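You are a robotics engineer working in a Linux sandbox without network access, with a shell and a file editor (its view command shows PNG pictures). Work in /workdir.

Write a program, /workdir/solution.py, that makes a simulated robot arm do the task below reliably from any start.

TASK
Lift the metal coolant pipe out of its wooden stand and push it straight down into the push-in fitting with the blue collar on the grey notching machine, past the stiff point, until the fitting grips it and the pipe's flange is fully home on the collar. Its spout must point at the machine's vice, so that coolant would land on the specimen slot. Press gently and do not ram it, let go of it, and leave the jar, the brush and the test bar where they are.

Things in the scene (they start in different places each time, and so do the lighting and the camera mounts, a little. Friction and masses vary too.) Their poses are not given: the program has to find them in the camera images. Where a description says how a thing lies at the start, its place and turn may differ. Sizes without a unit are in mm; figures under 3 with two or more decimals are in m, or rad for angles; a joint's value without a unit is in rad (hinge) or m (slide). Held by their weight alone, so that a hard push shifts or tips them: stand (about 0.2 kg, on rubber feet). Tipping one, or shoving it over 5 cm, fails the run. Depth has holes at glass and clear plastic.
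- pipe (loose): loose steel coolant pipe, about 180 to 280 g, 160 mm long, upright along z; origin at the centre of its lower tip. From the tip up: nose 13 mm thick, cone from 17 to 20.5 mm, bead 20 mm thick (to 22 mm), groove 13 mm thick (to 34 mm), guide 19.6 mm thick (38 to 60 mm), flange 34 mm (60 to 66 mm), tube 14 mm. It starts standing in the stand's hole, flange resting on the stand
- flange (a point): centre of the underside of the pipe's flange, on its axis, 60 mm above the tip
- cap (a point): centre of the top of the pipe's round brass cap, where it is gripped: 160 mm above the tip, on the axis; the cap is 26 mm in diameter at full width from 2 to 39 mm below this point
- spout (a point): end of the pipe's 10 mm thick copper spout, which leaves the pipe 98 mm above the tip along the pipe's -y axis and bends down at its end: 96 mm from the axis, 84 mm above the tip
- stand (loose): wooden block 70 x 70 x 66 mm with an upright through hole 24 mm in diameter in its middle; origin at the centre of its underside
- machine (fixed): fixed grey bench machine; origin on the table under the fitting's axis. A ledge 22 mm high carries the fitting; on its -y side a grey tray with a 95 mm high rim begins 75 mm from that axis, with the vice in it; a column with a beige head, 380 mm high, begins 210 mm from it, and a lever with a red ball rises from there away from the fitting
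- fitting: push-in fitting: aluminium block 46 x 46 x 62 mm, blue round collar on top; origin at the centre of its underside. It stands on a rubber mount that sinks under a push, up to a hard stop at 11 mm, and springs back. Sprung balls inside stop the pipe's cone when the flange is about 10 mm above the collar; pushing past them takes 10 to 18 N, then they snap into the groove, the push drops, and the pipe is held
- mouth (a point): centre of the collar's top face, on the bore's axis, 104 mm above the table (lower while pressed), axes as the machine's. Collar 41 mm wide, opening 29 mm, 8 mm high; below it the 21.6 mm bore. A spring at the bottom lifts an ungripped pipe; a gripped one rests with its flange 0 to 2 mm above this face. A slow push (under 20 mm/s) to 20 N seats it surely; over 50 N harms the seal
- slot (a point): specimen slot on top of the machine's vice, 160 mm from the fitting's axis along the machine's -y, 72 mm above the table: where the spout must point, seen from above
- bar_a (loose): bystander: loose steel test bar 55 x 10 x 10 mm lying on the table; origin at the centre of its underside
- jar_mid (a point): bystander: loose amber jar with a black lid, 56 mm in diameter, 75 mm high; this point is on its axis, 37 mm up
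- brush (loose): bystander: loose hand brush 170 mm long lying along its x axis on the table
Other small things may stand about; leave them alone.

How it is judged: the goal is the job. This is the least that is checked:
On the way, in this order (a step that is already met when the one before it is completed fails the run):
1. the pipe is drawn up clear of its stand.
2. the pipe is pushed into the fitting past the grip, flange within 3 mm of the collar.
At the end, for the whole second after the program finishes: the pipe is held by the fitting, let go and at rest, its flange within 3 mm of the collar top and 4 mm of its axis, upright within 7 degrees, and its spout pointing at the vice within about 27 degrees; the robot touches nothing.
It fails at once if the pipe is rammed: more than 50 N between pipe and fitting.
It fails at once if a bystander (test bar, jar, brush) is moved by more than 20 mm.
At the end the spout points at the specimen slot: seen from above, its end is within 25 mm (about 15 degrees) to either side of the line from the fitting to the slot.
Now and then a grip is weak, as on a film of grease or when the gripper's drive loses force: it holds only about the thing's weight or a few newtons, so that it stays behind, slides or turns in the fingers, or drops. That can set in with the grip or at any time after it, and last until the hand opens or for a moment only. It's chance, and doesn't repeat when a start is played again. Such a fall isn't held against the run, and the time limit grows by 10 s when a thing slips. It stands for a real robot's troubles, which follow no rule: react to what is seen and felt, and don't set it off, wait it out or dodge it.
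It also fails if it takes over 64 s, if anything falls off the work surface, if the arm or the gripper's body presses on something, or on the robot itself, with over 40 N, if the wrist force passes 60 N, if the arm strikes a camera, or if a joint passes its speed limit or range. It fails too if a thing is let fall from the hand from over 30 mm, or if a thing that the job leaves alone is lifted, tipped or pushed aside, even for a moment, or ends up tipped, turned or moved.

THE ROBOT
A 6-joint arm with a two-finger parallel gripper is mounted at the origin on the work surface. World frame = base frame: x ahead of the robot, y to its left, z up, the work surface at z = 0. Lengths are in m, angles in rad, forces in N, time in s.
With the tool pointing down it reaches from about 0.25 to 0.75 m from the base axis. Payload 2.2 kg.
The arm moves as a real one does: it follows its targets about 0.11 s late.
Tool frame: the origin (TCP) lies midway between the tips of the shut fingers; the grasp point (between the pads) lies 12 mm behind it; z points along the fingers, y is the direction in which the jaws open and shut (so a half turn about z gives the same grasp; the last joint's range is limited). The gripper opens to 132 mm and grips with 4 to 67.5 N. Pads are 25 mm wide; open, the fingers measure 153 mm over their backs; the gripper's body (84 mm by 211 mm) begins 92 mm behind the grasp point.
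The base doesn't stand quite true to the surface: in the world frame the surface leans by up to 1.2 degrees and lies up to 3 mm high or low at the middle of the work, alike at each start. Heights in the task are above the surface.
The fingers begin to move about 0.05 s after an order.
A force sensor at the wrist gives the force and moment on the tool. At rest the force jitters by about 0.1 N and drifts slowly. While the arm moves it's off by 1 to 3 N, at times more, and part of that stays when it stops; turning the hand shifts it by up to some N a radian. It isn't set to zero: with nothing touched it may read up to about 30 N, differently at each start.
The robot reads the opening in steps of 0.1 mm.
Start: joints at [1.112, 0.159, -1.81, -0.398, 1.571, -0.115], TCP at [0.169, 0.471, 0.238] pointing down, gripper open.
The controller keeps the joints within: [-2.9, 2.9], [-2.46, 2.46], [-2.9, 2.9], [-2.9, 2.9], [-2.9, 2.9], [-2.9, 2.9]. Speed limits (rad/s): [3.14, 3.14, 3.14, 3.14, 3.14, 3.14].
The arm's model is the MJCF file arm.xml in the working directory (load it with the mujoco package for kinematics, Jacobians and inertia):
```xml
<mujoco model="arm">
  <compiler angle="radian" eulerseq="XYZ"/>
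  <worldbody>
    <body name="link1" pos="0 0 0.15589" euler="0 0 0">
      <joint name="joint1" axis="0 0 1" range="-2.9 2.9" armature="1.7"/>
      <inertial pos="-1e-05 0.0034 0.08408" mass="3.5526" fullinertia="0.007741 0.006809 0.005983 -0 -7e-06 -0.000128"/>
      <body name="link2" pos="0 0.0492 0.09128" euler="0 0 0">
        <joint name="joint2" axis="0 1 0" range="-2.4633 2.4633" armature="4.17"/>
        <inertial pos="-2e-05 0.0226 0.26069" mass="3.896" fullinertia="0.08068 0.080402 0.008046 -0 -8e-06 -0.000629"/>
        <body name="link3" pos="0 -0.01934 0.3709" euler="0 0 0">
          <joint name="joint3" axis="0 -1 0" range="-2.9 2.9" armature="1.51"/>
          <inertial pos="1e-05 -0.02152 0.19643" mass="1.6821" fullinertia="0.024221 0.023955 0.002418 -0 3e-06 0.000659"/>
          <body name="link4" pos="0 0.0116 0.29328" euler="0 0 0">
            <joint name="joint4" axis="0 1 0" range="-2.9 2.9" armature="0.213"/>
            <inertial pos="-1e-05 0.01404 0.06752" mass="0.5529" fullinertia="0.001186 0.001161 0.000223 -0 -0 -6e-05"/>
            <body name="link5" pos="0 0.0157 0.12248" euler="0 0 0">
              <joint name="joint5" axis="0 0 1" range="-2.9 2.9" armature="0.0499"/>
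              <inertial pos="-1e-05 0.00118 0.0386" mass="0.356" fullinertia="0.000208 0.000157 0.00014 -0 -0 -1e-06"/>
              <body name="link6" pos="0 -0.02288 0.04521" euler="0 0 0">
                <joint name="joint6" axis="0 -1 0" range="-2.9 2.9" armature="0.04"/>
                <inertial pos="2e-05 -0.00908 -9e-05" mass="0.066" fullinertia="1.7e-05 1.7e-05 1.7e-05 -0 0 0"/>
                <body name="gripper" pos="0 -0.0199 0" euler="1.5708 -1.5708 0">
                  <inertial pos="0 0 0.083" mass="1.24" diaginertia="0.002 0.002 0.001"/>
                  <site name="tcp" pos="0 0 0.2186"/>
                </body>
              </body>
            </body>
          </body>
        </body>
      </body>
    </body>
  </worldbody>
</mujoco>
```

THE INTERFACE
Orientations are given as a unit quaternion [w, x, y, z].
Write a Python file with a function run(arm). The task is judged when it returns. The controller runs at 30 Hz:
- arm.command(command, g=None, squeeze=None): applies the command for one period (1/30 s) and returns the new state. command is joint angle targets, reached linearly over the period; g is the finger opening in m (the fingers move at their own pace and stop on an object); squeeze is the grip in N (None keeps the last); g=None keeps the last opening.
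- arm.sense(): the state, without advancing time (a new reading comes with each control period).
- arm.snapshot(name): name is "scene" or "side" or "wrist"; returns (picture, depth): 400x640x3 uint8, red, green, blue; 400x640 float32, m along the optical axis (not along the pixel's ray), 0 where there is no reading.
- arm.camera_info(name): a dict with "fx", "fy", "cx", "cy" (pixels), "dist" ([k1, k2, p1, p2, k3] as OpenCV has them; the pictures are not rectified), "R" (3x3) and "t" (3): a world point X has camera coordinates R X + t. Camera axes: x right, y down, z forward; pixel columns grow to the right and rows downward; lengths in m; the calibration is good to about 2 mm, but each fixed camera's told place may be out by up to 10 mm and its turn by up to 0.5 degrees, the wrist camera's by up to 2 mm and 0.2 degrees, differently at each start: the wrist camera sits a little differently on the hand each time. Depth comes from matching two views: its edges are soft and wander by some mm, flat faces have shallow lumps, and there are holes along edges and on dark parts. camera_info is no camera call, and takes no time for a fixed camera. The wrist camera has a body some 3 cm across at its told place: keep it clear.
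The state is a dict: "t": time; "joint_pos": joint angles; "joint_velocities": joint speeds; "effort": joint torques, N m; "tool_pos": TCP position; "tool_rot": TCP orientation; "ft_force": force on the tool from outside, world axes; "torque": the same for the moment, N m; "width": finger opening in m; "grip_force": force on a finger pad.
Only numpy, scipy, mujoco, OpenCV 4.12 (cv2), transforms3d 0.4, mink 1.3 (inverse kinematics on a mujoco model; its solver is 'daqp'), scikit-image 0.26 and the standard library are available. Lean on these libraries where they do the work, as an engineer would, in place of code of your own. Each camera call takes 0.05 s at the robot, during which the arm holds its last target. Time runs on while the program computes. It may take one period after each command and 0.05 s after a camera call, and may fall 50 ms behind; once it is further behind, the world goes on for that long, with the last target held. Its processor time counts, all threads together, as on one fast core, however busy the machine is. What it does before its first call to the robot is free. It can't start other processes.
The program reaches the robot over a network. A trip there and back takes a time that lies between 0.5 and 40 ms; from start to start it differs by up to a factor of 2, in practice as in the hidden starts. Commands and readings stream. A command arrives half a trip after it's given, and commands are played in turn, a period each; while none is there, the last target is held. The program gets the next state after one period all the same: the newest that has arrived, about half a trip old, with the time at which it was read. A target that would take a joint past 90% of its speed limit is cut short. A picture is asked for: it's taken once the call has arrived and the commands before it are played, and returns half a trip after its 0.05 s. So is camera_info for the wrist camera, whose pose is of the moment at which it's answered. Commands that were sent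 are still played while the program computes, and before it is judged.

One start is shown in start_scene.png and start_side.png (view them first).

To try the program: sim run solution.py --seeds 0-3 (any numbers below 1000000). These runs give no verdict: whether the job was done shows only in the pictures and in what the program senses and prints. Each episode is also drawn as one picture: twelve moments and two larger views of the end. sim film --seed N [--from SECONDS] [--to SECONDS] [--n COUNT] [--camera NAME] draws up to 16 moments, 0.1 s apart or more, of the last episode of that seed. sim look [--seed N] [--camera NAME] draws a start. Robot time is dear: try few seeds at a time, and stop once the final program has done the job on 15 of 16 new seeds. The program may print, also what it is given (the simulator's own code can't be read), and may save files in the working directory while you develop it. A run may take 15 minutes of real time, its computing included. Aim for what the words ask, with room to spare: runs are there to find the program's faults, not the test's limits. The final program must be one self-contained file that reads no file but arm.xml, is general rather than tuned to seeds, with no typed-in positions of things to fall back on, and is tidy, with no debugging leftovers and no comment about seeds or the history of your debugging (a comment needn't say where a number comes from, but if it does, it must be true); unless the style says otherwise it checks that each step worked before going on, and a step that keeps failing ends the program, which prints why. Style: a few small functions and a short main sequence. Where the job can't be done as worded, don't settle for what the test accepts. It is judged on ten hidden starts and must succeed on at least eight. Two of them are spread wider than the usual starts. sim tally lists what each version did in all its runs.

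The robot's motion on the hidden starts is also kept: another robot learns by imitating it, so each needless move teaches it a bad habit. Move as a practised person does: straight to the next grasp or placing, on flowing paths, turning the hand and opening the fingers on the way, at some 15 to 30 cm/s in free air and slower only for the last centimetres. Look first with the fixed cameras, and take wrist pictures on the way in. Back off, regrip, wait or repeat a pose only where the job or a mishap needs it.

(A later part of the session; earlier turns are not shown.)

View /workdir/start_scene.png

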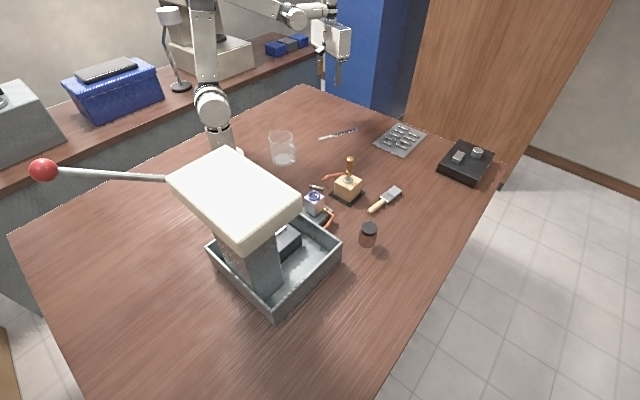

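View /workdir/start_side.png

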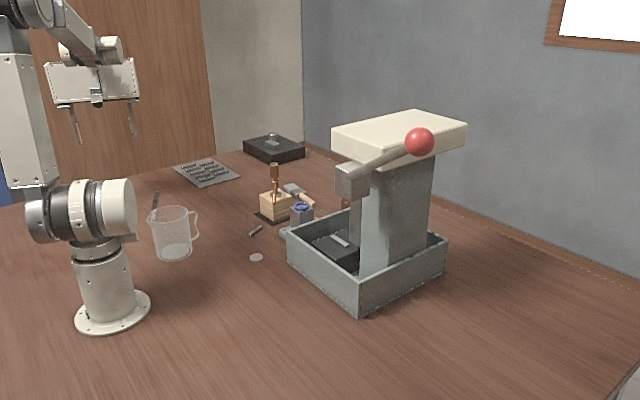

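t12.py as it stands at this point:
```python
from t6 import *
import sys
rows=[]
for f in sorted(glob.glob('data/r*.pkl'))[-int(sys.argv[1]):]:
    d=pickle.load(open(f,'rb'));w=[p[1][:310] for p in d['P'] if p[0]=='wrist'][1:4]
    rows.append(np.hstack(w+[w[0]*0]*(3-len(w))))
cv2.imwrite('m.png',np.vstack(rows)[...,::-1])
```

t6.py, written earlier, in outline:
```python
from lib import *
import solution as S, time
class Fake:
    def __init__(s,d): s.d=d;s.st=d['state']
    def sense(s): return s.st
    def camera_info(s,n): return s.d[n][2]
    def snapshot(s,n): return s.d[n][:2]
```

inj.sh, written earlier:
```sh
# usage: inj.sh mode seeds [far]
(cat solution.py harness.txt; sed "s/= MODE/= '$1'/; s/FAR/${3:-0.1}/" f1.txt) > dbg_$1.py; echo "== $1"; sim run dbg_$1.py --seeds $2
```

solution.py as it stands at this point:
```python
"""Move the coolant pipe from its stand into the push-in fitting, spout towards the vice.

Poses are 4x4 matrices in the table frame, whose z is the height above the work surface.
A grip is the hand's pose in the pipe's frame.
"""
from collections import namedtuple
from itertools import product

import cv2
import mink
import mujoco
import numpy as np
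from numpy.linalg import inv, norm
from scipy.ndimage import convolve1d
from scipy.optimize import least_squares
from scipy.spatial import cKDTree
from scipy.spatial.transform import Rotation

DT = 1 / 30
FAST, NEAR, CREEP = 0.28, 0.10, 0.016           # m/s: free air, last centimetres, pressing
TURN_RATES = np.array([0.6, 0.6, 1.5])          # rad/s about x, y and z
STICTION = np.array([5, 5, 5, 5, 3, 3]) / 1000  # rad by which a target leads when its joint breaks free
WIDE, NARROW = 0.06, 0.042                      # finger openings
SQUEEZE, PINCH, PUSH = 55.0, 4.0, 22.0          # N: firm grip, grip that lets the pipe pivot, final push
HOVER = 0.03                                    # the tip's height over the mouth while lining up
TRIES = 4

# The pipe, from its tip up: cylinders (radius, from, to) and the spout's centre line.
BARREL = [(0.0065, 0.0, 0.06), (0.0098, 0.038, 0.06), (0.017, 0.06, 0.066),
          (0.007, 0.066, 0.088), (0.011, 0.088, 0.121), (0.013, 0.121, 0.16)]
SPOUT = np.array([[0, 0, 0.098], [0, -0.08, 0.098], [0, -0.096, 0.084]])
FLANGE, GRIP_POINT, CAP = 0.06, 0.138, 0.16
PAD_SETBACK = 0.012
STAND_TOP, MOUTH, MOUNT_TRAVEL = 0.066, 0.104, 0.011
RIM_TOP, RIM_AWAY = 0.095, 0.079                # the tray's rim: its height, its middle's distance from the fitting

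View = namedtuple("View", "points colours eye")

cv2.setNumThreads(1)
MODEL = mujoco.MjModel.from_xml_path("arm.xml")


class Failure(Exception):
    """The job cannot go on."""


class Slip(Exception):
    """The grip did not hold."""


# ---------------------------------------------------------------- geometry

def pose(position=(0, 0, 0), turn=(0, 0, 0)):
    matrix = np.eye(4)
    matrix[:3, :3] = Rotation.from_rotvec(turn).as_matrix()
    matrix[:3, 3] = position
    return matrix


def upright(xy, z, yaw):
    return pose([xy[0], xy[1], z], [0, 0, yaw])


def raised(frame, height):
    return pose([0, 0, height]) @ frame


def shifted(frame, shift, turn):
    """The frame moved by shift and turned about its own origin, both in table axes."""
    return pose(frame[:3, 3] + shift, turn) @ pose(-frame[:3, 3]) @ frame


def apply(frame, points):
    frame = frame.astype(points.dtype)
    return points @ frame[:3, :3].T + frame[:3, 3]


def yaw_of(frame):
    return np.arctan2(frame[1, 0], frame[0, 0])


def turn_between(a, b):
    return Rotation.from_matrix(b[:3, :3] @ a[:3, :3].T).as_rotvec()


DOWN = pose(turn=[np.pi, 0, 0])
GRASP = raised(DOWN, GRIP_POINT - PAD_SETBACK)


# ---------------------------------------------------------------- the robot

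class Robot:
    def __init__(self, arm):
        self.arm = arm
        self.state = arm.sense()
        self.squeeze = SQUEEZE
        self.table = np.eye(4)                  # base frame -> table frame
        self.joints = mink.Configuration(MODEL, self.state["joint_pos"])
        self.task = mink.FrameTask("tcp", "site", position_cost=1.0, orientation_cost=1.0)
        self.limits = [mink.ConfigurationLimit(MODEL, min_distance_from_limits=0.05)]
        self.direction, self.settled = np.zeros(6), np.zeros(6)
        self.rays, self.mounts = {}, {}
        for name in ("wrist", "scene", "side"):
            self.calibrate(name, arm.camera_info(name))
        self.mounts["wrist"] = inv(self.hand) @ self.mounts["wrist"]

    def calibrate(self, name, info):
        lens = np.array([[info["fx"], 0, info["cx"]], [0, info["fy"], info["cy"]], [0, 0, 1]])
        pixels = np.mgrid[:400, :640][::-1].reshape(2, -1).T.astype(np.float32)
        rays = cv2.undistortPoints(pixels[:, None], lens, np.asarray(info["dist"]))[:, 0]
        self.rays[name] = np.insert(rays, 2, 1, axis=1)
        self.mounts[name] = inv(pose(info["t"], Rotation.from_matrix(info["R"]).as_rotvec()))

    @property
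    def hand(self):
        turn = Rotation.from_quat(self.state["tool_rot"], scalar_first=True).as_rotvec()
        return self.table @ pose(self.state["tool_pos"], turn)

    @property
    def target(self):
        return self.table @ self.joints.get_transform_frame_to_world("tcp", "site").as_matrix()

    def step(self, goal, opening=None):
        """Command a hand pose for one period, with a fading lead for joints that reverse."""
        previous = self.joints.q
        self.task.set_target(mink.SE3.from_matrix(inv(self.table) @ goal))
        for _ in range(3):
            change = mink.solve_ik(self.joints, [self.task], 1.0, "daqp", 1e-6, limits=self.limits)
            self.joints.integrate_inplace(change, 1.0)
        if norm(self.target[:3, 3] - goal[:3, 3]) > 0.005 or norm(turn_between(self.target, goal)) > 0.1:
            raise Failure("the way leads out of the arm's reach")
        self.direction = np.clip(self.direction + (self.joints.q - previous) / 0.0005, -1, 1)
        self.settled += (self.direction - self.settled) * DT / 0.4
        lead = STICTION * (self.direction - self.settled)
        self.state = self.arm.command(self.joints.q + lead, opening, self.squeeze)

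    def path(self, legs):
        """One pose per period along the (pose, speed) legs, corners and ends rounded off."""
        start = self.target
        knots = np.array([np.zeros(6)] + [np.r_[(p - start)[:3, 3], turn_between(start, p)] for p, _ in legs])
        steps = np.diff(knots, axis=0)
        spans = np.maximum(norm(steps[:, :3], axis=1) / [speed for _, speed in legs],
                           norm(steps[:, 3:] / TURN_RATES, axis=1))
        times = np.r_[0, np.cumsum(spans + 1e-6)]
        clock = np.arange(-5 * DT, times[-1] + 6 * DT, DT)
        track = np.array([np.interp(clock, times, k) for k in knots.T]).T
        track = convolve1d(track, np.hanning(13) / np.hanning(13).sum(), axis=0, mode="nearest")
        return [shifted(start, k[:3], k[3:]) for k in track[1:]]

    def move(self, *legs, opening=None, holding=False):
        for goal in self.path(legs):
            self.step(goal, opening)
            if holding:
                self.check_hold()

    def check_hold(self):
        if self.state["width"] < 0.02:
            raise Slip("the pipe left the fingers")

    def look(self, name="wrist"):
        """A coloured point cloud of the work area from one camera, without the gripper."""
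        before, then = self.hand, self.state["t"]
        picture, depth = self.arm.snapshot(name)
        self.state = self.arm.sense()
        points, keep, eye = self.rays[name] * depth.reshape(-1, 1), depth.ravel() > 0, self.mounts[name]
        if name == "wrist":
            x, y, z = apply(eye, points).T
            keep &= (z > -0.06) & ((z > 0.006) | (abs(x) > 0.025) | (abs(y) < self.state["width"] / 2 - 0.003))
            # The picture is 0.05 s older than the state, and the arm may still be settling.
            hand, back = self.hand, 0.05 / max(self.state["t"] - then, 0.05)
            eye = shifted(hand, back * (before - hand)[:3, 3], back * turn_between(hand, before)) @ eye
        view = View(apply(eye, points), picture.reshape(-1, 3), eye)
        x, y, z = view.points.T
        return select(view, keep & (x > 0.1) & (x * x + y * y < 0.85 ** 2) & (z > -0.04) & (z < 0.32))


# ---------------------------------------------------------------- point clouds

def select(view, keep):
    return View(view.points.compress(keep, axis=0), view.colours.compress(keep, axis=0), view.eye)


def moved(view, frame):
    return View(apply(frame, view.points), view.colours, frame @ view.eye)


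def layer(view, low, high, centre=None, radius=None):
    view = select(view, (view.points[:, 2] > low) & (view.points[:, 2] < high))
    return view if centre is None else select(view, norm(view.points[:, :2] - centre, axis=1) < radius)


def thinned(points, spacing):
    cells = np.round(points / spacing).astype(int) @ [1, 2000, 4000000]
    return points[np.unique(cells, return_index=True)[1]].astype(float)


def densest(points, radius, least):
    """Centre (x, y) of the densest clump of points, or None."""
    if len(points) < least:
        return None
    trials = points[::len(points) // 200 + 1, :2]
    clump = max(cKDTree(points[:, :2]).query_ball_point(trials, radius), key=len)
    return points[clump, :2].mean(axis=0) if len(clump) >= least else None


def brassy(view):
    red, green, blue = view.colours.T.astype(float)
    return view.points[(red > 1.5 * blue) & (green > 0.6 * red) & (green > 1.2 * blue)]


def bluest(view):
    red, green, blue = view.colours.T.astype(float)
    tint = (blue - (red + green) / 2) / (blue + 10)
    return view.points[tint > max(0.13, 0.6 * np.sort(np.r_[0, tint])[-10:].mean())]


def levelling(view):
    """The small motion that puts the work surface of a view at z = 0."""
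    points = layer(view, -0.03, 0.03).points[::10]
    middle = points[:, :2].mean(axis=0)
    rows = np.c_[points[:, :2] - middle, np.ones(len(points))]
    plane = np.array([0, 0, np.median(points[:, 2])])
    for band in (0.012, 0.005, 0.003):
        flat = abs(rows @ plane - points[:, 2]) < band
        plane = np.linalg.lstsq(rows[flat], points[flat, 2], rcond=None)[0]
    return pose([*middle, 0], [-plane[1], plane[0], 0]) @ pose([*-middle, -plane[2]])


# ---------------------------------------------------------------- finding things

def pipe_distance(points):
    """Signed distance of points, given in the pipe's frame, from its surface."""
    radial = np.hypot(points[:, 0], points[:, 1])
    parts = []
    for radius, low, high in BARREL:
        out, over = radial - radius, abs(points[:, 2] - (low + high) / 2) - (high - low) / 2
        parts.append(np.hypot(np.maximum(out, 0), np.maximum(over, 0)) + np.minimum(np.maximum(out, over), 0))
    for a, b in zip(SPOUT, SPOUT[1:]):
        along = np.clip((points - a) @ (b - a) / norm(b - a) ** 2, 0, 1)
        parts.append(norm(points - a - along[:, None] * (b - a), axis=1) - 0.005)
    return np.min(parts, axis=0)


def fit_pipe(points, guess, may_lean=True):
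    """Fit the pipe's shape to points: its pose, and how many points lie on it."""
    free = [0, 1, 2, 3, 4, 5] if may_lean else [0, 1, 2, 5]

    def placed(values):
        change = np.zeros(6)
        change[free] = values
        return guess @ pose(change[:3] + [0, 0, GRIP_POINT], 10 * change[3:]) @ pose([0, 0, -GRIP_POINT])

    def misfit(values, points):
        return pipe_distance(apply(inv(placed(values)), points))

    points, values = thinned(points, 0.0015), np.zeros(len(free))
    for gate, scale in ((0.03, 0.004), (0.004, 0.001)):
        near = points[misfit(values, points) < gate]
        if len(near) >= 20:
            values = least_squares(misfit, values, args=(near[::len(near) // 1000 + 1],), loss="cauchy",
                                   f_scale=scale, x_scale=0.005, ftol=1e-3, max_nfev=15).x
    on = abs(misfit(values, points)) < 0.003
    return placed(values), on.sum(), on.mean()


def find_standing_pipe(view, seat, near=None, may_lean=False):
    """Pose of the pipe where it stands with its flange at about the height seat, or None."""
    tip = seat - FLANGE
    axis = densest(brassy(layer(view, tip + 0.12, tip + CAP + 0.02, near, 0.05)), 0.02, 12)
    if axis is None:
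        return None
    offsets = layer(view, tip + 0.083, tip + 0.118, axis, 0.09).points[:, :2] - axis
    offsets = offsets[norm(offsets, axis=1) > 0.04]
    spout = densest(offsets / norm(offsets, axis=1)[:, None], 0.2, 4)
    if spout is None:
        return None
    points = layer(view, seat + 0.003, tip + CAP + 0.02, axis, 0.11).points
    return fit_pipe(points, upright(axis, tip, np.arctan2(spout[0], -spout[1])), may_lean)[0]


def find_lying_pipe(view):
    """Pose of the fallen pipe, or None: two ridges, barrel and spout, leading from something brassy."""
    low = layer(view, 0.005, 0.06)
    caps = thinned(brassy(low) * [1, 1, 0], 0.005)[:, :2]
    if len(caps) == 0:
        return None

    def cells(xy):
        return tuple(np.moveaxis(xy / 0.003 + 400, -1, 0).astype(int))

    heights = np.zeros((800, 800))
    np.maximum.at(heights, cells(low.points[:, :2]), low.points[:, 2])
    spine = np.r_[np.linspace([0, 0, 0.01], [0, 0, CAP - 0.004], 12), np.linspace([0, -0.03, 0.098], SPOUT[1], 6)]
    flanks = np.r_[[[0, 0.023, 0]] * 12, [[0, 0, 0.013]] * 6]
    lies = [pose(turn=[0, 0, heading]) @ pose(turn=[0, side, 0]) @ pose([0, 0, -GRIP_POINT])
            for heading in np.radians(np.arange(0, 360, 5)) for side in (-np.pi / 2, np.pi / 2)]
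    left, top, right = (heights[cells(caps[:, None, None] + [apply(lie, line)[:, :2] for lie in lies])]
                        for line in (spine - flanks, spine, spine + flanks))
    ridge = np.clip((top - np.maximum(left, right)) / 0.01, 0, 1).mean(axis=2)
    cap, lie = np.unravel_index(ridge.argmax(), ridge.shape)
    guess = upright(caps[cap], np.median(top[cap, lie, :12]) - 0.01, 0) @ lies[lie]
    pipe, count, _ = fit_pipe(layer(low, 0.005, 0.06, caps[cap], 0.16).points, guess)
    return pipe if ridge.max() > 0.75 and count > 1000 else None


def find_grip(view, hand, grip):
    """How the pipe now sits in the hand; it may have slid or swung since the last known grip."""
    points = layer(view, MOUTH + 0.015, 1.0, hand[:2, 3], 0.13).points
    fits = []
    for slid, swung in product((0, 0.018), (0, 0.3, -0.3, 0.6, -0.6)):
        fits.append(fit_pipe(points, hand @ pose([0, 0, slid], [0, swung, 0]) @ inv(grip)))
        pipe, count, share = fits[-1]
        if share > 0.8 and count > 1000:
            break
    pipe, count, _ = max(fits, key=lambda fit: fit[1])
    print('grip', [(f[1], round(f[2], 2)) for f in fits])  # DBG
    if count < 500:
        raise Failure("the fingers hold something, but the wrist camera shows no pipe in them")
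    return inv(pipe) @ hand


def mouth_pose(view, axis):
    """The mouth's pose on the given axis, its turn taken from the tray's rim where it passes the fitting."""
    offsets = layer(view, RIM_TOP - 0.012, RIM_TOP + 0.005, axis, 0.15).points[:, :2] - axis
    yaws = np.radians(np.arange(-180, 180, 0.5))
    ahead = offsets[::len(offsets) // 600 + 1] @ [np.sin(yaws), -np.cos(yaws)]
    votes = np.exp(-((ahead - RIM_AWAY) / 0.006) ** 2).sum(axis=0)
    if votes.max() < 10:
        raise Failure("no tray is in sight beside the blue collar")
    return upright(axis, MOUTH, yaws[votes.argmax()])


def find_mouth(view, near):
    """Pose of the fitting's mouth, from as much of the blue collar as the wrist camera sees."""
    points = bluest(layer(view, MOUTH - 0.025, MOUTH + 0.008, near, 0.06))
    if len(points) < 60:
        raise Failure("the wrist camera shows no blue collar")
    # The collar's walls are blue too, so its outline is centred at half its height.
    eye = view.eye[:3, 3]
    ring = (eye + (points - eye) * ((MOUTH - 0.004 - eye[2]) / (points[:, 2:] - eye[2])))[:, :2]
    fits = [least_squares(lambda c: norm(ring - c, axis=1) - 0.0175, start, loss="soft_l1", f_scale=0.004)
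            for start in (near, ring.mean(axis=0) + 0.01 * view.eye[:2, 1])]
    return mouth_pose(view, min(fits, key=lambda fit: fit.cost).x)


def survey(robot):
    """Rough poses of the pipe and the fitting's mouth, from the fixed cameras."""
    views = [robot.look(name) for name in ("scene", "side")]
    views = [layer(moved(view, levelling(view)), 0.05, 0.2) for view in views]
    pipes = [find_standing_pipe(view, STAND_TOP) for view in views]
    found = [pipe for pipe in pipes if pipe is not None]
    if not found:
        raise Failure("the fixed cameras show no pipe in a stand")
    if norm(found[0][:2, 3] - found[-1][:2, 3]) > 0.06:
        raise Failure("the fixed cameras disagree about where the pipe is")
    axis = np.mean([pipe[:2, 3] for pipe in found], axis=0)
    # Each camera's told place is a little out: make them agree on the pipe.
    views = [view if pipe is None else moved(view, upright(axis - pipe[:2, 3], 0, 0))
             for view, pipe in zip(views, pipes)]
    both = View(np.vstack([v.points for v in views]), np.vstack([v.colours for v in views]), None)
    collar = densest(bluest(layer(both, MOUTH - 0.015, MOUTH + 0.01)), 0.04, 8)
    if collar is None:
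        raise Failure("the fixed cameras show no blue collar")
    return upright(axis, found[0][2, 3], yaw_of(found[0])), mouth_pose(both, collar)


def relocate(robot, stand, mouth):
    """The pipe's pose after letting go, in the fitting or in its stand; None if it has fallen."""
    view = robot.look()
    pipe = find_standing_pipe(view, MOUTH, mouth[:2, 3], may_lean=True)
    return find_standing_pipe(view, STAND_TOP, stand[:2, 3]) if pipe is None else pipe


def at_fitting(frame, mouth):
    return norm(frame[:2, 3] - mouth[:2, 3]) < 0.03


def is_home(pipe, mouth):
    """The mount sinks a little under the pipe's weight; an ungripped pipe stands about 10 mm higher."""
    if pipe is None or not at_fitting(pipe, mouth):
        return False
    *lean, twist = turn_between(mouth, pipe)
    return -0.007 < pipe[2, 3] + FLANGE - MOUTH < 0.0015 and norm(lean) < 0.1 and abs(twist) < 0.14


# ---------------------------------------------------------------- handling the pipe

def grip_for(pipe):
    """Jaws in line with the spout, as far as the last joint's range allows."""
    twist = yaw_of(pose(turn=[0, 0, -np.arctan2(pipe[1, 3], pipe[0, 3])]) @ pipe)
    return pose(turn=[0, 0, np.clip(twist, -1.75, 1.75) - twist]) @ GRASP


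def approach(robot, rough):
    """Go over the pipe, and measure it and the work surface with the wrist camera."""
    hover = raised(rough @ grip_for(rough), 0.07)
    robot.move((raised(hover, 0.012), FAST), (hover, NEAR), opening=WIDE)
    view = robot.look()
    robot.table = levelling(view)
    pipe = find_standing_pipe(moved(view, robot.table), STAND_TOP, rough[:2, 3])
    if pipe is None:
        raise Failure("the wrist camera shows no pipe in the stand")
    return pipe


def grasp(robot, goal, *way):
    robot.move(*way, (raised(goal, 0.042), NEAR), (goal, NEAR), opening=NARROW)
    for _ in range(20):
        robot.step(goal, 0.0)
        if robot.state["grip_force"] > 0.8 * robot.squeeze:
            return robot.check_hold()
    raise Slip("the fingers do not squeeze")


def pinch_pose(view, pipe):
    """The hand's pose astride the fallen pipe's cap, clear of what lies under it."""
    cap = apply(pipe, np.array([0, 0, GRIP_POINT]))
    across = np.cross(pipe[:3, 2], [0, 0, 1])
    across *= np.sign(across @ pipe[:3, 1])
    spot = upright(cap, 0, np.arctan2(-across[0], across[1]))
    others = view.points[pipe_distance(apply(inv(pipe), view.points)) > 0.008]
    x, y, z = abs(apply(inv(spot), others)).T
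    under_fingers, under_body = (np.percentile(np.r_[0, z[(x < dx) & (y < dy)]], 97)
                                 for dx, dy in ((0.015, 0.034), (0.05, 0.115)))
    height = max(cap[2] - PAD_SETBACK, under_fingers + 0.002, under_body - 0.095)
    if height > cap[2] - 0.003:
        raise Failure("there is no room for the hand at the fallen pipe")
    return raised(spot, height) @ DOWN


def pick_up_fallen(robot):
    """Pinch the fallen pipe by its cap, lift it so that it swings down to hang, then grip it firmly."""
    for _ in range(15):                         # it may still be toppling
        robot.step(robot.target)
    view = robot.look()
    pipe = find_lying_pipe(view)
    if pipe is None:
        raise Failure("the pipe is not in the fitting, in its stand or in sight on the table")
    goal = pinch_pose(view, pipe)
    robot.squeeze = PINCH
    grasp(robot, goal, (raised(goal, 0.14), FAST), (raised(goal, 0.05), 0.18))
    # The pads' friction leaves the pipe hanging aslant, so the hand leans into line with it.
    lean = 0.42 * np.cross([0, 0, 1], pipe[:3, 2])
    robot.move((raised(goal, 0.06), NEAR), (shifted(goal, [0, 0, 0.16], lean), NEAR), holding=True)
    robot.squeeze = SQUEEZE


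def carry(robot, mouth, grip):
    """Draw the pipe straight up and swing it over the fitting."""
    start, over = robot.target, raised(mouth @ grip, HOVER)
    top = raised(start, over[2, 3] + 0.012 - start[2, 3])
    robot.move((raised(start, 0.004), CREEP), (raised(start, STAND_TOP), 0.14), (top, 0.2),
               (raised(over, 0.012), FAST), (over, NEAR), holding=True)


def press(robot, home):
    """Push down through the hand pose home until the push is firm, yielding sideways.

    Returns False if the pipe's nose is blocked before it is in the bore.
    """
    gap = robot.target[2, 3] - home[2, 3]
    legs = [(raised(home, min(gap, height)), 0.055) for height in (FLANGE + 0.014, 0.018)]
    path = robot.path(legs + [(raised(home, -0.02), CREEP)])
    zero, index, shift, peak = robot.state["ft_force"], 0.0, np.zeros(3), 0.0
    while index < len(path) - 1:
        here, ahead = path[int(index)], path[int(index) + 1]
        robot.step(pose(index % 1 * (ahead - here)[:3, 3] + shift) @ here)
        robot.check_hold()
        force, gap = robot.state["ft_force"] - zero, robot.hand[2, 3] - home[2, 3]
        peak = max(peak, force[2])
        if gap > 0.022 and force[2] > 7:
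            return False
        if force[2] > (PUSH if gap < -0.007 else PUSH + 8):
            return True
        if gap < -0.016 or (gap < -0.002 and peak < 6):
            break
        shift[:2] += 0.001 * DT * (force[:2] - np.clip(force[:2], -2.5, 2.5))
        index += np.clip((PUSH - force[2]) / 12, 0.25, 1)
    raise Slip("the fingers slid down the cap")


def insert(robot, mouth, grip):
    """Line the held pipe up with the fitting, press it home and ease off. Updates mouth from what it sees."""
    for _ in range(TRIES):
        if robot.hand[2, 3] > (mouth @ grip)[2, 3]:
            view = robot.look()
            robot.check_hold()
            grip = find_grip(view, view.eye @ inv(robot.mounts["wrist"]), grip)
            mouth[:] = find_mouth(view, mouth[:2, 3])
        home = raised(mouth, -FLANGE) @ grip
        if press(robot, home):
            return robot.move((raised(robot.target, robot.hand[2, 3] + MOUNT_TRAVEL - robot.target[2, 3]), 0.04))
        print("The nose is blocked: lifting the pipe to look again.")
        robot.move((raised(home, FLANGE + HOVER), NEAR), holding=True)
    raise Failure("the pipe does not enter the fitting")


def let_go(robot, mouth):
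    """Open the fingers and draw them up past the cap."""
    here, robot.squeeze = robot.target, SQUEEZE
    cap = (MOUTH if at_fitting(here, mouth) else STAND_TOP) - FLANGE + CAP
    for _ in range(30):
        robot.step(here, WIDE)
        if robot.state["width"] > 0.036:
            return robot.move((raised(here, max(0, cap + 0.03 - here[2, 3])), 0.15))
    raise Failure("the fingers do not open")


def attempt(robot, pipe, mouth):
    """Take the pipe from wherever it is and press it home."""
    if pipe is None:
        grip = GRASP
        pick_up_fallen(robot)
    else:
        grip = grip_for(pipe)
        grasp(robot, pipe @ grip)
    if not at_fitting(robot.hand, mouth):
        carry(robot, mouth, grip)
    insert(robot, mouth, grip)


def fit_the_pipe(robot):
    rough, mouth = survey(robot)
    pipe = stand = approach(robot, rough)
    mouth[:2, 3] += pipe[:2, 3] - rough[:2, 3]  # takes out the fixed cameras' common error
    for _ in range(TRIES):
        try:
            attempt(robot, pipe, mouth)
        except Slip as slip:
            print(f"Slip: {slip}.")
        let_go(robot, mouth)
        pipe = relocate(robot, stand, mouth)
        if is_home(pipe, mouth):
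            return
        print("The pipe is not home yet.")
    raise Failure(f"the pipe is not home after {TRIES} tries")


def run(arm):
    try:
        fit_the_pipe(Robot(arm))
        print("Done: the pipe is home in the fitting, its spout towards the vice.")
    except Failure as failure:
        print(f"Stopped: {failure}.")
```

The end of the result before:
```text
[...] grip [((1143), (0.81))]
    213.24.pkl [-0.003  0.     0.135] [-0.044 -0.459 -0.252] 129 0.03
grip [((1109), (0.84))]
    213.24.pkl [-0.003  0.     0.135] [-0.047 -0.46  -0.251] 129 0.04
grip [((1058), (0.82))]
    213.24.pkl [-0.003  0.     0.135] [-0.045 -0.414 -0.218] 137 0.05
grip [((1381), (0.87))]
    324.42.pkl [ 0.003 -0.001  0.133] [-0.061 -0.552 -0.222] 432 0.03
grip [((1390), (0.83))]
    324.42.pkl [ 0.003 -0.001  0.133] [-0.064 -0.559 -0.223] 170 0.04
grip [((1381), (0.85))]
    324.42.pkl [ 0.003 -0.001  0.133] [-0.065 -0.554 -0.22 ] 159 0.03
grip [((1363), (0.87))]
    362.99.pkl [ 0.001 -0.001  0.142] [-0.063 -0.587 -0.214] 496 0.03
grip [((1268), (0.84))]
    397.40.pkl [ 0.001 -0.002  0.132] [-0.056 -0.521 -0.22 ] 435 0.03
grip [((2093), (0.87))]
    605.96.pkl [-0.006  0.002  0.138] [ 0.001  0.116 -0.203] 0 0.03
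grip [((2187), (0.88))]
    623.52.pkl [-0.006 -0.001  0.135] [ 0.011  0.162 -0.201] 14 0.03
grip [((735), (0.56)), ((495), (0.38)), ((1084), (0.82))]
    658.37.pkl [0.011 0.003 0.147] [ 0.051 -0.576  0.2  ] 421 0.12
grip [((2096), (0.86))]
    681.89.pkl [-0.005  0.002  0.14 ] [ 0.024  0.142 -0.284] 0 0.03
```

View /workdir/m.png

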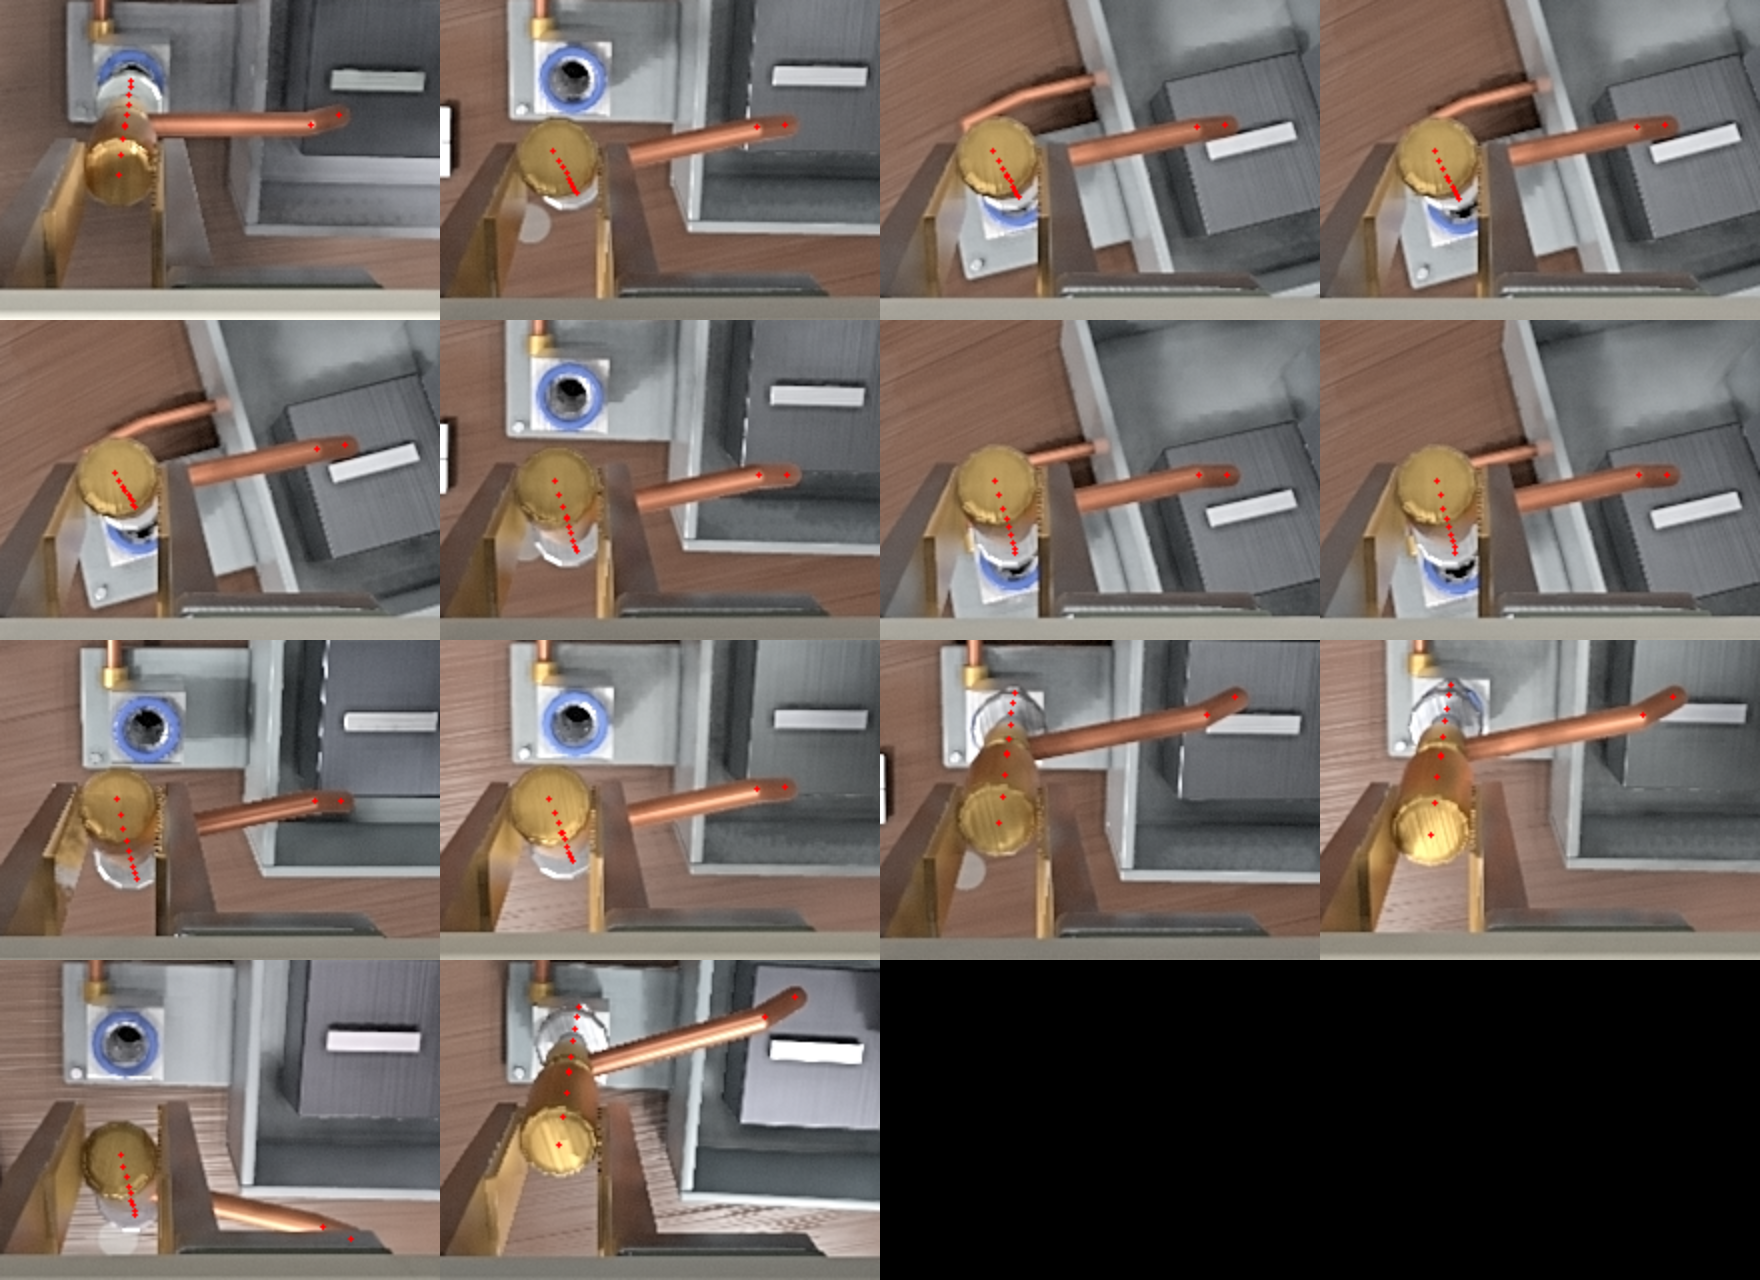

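```bash
cd /workdir; python - <<'E'
s=open('solution.py').read()
def rep(a,b):
    global s
    assert a in s,a
    s=s.replace(a,b)
rep("    print('grip', [(f[1], round(f[2], 2)) for f in fits])  # DBG\n","")
rep("        pipe, count, share = fits[-1]\n        if share > 0.8 and count > 1000:","        _, count, share = fits[-1]\n        if share > 0.75 and count > 1000:")
rep("its pose, and how many points lie on it.","its pose, and the number and share of the points that lie on it.")
rep('''def find_mouth(view, near):
    """Pose of the fitting's mouth, from as much of the blue collar as the wrist camera sees."""''','''def find_mouth(view, near):
    """Pose of the fitting's mouth, or None if the wrist camera sees too little of the blue collar."""''')
rep('''    if len(points) < 60:
        raise Failure("the wrist camera shows no blue collar")
''','''    if len(points) < 170:
        return None
''')
rep("lean = 0.42 *","lean = 0.3 *")
rep("TRIES = 4","TRIES = 5")
rep("def press(robot, home):",'''def line_up(robot, mouth, grip):
    """Measure the grip and the mouth in one wrist picture. Returns the grip and updates mouth."""
    for aside in (False, True):
        if aside:                               # the pipe hides the collar
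            robot.move((mouth @ pose([0, 0.045, HOVER]) @ grip, NEAR), holding=True)
        view = robot.look()
        robot.check_hold()
        grip = find_grip(view, view.eye @ inv(robot.mounts["wrist"]), grip)
        seen = find_mouth(view, mouth[:2, 3])
        if seen is not None:
            mouth[:] = seen
            return grip
    raise Failure("the wrist camera shows no blue collar")


def press(robot, home):''')
rep("""            view = robot.look()
            robot.check_hold()
            grip = find_grip(view, view.eye @ inv(robot.mounts["wrist"]), grip)
            mouth[:] = find_mouth(view, mouth[:2, 3])
""","""            grip = line_up(robot, mouth, grip)
""")
rep("""        if robot.hand[2, 3] > (mouth @ grip)[2, 3]:
""","""        if robot.hand[2, 3] > (mouth @ grip)[2, 3]:     # the tip is not in the fitting yet
""")
rep("Line the held pipe up with the fitting, press it home and ease off. Updates mouth from what it sees.","Line the held pipe up with the fitting, press it home and ease off while the mount springs back.")
rep("""    gap = robot.target[2, 3] - home[2, 3]
    legs = [(raised(home, min(gap, height))""","""    start = robot.target[2, 3] - home[2, 3]
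    legs = [(raised(home, min(start, height))""")
rep("(gap < -0.002 and peak < 6)","(gap < min(-0.002, start - 0.01) and peak < 6)")
open('solution.py','w').write(s)
E
for a in "drop 0 0.08" "drop 6 0.03" "drop 11 0.15" "drop 41 0.06" "push 42" "fallin 43" "weak 44"; do sh inj.sh $a | grep -v -e drawn -e '1 run' -e data/; done
```

```text
== drop
seed 0: ran (20.53 s, 0.38 s of it while the program computed)
  peaks (forces smoothed over 0.04 s; joint_speed as a share of its limit): {'wrist_N': 22.77, 'joint_speed': 0.4}
  printed:
    Slip: the pipe left the fingers.
    The pipe is not home yet.
    press 13.8417 [ 0.001   0.0074 -0.0793] [ 0.0048  0.0368 -0.2227]
    home? [ 0.0005  0.     -0.0013] [ 0.0083 -0.0099 -0.0069]
    Done: the pipe is home in the fitting, its spout towards the vice.
== drop
seed 6: ran (15.95 s, 0.05 s of it while the program computed)
  peaks (forces smoothed over 0.04 s; joint_speed as a share of its limit): {'wrist_N': 23.08, 'joint_speed': 0.2}
  printed:
    Slip: the pipe left the fingers.
    home? [ 0.0101  0.2657 -0.0385] [ 0.      0.     -0.0563]
    The pipe is not home yet.
    press 9.0667 [ 0.0059 -0.0007 -0.0909] [-0.0034  0.0027  0.0235]
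    home? [-0.0003  0.     -0.0018] [ 0.0021 -0.0149 -0.0034]
    Done: the pipe is home in the fitting, its spout towards the vice.
== drop
seed 11: ran (20.82 s, 0.38 s of it while the program computed)
  peaks (forces smoothed over 0.04 s; joint_speed as a share of its limit): {'wrist_N': 22.43, 'joint_speed': 0.44}
  printed:
    Slip: the pipe left the fingers.
    The pipe is not home yet.
    press 14.0083 [-0.0036  0.0084 -0.0766] [ 0.0096  0.0257 -0.3423]
    home? [-0.0004  0.0002 -0.0026] [ 0.0139 -0.0122  0.0027]
    Done: the pipe is home in the fitting, its spout towards the vice.
== drop
seed 41: ran (8.15 s, 0.33 s of it while the program computed)
  peaks (forces smoothed over 0.04 s; joint_speed as a share of its limit): {'wrist_N': 3.42, 'joint_speed': 0.2}
  printed:
    Slip: the pipe left the fingers.
    The pipe is not home yet.
    Stopped: there is no room for the hand at the fallen pipe.
== push
seed 42: ran (17.99 s, 0.05 s of it while the program computed)
  peaks (forces smoothed over 0.04 s; joint_speed as a share of its limit): {'wrist_N': 26.1, 'joint_speed': 0.19}
  printed:
    press 6.6917 [ 0.0007  0.0057 -0.0899] [-0.0016  0.004  -0.0262]
    Slip: the fingers slid down the cap.
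    home? [ 0.0005 -0.0031  0.0067] [0.0869 0.0011 0.0187]
    The pipe is not home yet.
    press 12.9 [-0.001   0.0087 -0.0065] [-0.0869 -0.0011 -0.0187]
    home? [ 0.0018 -0.0001 -0.0021] [ 0.0065 -0.0166 -0.0162]
    Done: the pipe is home in the fitting, its spout towards the vice.
== fallin
seed 43: ran (10.01 s)
  peaks (forces smoothed over 0.04 s; joint_speed as a share of its limit): {'wrist_N': 3.81, 'joint_speed': 0.23}
  printed:
    press 6.5083 [ 0.0061  0.0063 -0.0899] [-0.0082  0.0016 -0.0073]
    Slip: the pipe left the fingers.
    home? [ 0.0009 -0.0001 -0.0028] [ 0.0305 -0.0052 -0.0228]
    Done: the pipe is home in the fitting, its spout towards the vice.
== weak
seed 44: ran (18.15 s, 0.26 s of it while the program computed)
  peaks (forces smoothed over 0.04 s; joint_speed as a share of its limit): {'wrist_N': 26.95, 'joint_speed': 0.35}
  printed:
    press 6.6333 [-0.0077 -0.0018 -0.0898] [ 0.0063  0.0095 -0.0031]
    Slip: the fingers slid down the cap.
    home? [ 0.0009 -0.0021  0.0071] [ 0.0868  0.0123 -0.0395]
    The pipe is not home yet.
    press 12.9 [-0.0021  0.0076 -0.0068] [-0.0868 -0.0123  0.0395]
    home? [ 0.0019  0.002  -0.0018] [-0.0047 -0.014  -0.    ]
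    Done: the pipe is home in the fitting, its spout towards the vice.
```

```bash
cd /workdir; python t12.py 4; cat > t16.py <<'E'
from t6 import *
np.set_printoptions(precision=1)
D=load();seen=set()
for f in sorted(glob.glob('data/r*.pkl')):
    d=pickle.load(open(f,'rb'));D.append({'state':d['s0'],'wrist':(0,0,d['info']['wrist']),**{p[0]:(p[1],p[2],d['info'][p[0]]) for p in d['P'][:2]}})
fit=S.fit_pipe;log=[]
def fp(*a,**k): r=fit(*a,**k);log.append((int(r[1]),round(float(r[2]),2)));return r
S.fit_pipe=fp
for d in D:
    key=round(d['scene'][2]['t'][0],6)
    if key in seen: continue
    seen.add(key);r=S.Robot(Fake(d));log.clear();p,m=S.survey(r);out=[p[:2,3]*1e3,round(np.degrees(S.yaw_of(p))),m[:2,3]*1e3,round(np.degrees(S.yaw_of(m))),list(log)]
    for n in('scene','side'):
        v=r.look(n);v=S.layer(S.moved(v,S.levelling(v)),.05,.2);b=S.bluest(S.layer(v,.089,.114));c=S.densest(b,.04,8)
        # false pipe when the true one is hidden
        fake=S.find_standing_pipe(S.select(v,np.linalg.norm(v.points[:,:2]-p[:2,3],axis=1)>0.08),0.066)
        out+=['|',len(b),None if c is None else (c-m[:2,3])*1e3,'FAKE' if fake is not None else '']
    print(*out)
E
python t16.py
```

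View /workdir/m.png

```text
[584.1 297.8] -37 [466.9 -83. ] -13 [(141, 0.63), (112, 0.52)] | 54 [2.5 3.8]  | 53 [1.6 3.5] 
[406.9 303.9] -19 [454.4 -32.1] 13 [(115, 0.58), (149, 0.54)] | 0 None  | 39 [ 0.8 -2.6] 
[449.4 328.2] -67 [606.7 -85.6] -12 [(114, 0.62), (151, 0.54)] | 67 [-4.5 -1.9]  | 30 [3.5 0.2] 
[513.  166.4] -32 [537.9 -24.6] -2 [(160, 0.69), (141, 0.56)] | 32 [0.9 4.8]  | 14 [ 3.8 -4.6] 
[478.4 120.5] -33 [620.3  -1.3] -10 [(179, 0.73), (153, 0.58)] | 77 [1.3 1.8]  | 78 [0.4 0.4] 
[503.1  66.9] -60 [ 559.5 -149.1] -4 [(175, 0.74), (220, 0.59)] | 47 [ 8.2 -1.5]  | 44 [-1.5  5.8] 
[557.6 241.8] 2 [529.1 -27.2] -4 [(142, 0.67), (137, 0.59)] | 68 [ 3.5 -0.8]  | 34 [5.3 3.3] 
[483.6 252.1] -14 [ 438.3 -131.4] -6 [(155, 0.68), (132, 0.58)] | 84 [ 0.2 -0.8]  | 30 [-3.3  3.4] 
[586.9 169.1] -37 [ 462.6 -149.4] 8 [(175, 0.68), (124, 0.56)] | 81 [8.5 6.1]  | 113 [-7.3 -5.5] 
[630.1 161.6] -18 [ 606.4 -127.8] 9 [(212, 0.63), (159, 0.51)] | 35 [ 2.9 -3.7]  | 58 [-0.7  4.7] 
[451.  253.7] -4 [ 535.9 -217.1] -9 [(143, 0.66), (175, 0.57)] | 50 [ 9.  -1.4]  | 86 [-5.3  3.4] 
[553.6 163.2] -34 [ 446.3 -209.9] -11 [(190, 0.68), (123, 0.56)] | 68 [-1.8 -4.8]  | 135 [5.9 5. ] 
[553.6 101.1] -34 [ 574.7 -169.2] -8 [(181, 0.69), (159, 0.53)] | 87 [11.1 -3.5]  | 60 [-7.8  4.9] 
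[565.5 164.9] -21 [591.6 -10.9] -10 [(185, 0.74), (134, 0.55)] | 32 [4.  1.1]  | 38 [-2.6 -3.8] 
[408.7 312.1] -33 [540.4 -57.1] 11 [(105, 0.58), (119, 0.5)] | 0 None  | 28 [0.6 0.6] 
[552.7 308.5] -44 [664.7 -58.7] -11 [(144, 0.69), (91, 0.48)] | 96 [4.3 3.2]  | 44 [-7.1 -2.7] 
[600.8  47.2] -2 [ 493.1 -174. ] 2 [(207, 0.63), (160, 0.51)] | 78 [4.7 0.3]  | 106 [-2.4  2.6] 
[568.8 278.2] -30 [ 502.7 -230.2] 4 [(156, 0.73), (119, 0.51)] | 90 [-1.5  3. ]  | 38 [ 4.3 -4.3] 
[508.1 184. ] -24 [494.9 -39.8] -12 [(152, 0.68), (149, 0.53)] | 62 [ 6.5 -2.4]  | 14 [-4.7 -5.6] FAKE
[502.2 309.9] -45 [476.  -27.8] 0 [(125, 0.61), (114, 0.52)] | 52 [3.2 3.6]  | 27 [ 0.7 -4.6] 
[403.2 143.4] 32 [ 561.5 -121.1] -4 [(150, 0.71), (187, 0.59)] | 104 [-3.9 -2. ]  | 55 [0.7 2.7] 
[484.4 203.8] -45 [ 434.6 -102.3] 7 [(150, 0.74), (157, 0.58)] | 25 [-1.7  8.7]  | 51 [ 2.3 -3.6] 
[659.8 128.6] -53 [ 500.9 -222. ] -5 [(211, 0.67), (133, 0.55)] | 106 [6.  2.2]  | 49 [-5.5 -3.1] 
[553.1 297.4] 34 [ 544.2 -144.7] -13 [(138, 0.64), (126, 0.57)] | 113 [0.1 5.4]  | 45 [-4.5 -4. ] 
[487.7 196.5] -14 [ 481.4 -219.8] -7 [(156, 0.72), (157, 0.64)] | 82 [ 4.3 -0.8]  | 26 [-10.6  -1. ] 
[570. 187.] -1 [ 565.7 -128.3] -1 [(161, 0.68), (133, 0.59)] | 90 [8.2 2.2]  | 91 [-5.1 -1.2] 
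[502.3 171.1] -27 [ 512.9 -165.3] 4 [(168, 0.7), (158, 0.6)] | 96 [4.  3.5]  | 64 [-3.3 -0.2] 
[475.8 273.6] 15 [660.8  44.2] 10 [(110, 0.59), (136, 0.51)] | 0 None  | 28 [ 0.6 -3.9] 
[511.6 319. ] 32 [ 538.6 -145.3] 7 [(107, 0.56), (116, 0.51)] | 107 [ 2.9 -0.7]  | 52 [-4.2  2.6] 
[437.6 129.9] -2 [ 563.9 -207.9] 10 [(169, 0.72), (188, 0.55)] | 26 [9.3 5. ]  | 54 [ 6.3 -3.7] 
[535.  190.9] -30 [ 575.6 -145.6] 14 [(170, 0.75), (143, 0.56)] | 72 [ 5.7 -2.3]  | 36 [-8.7 -3.3]
```

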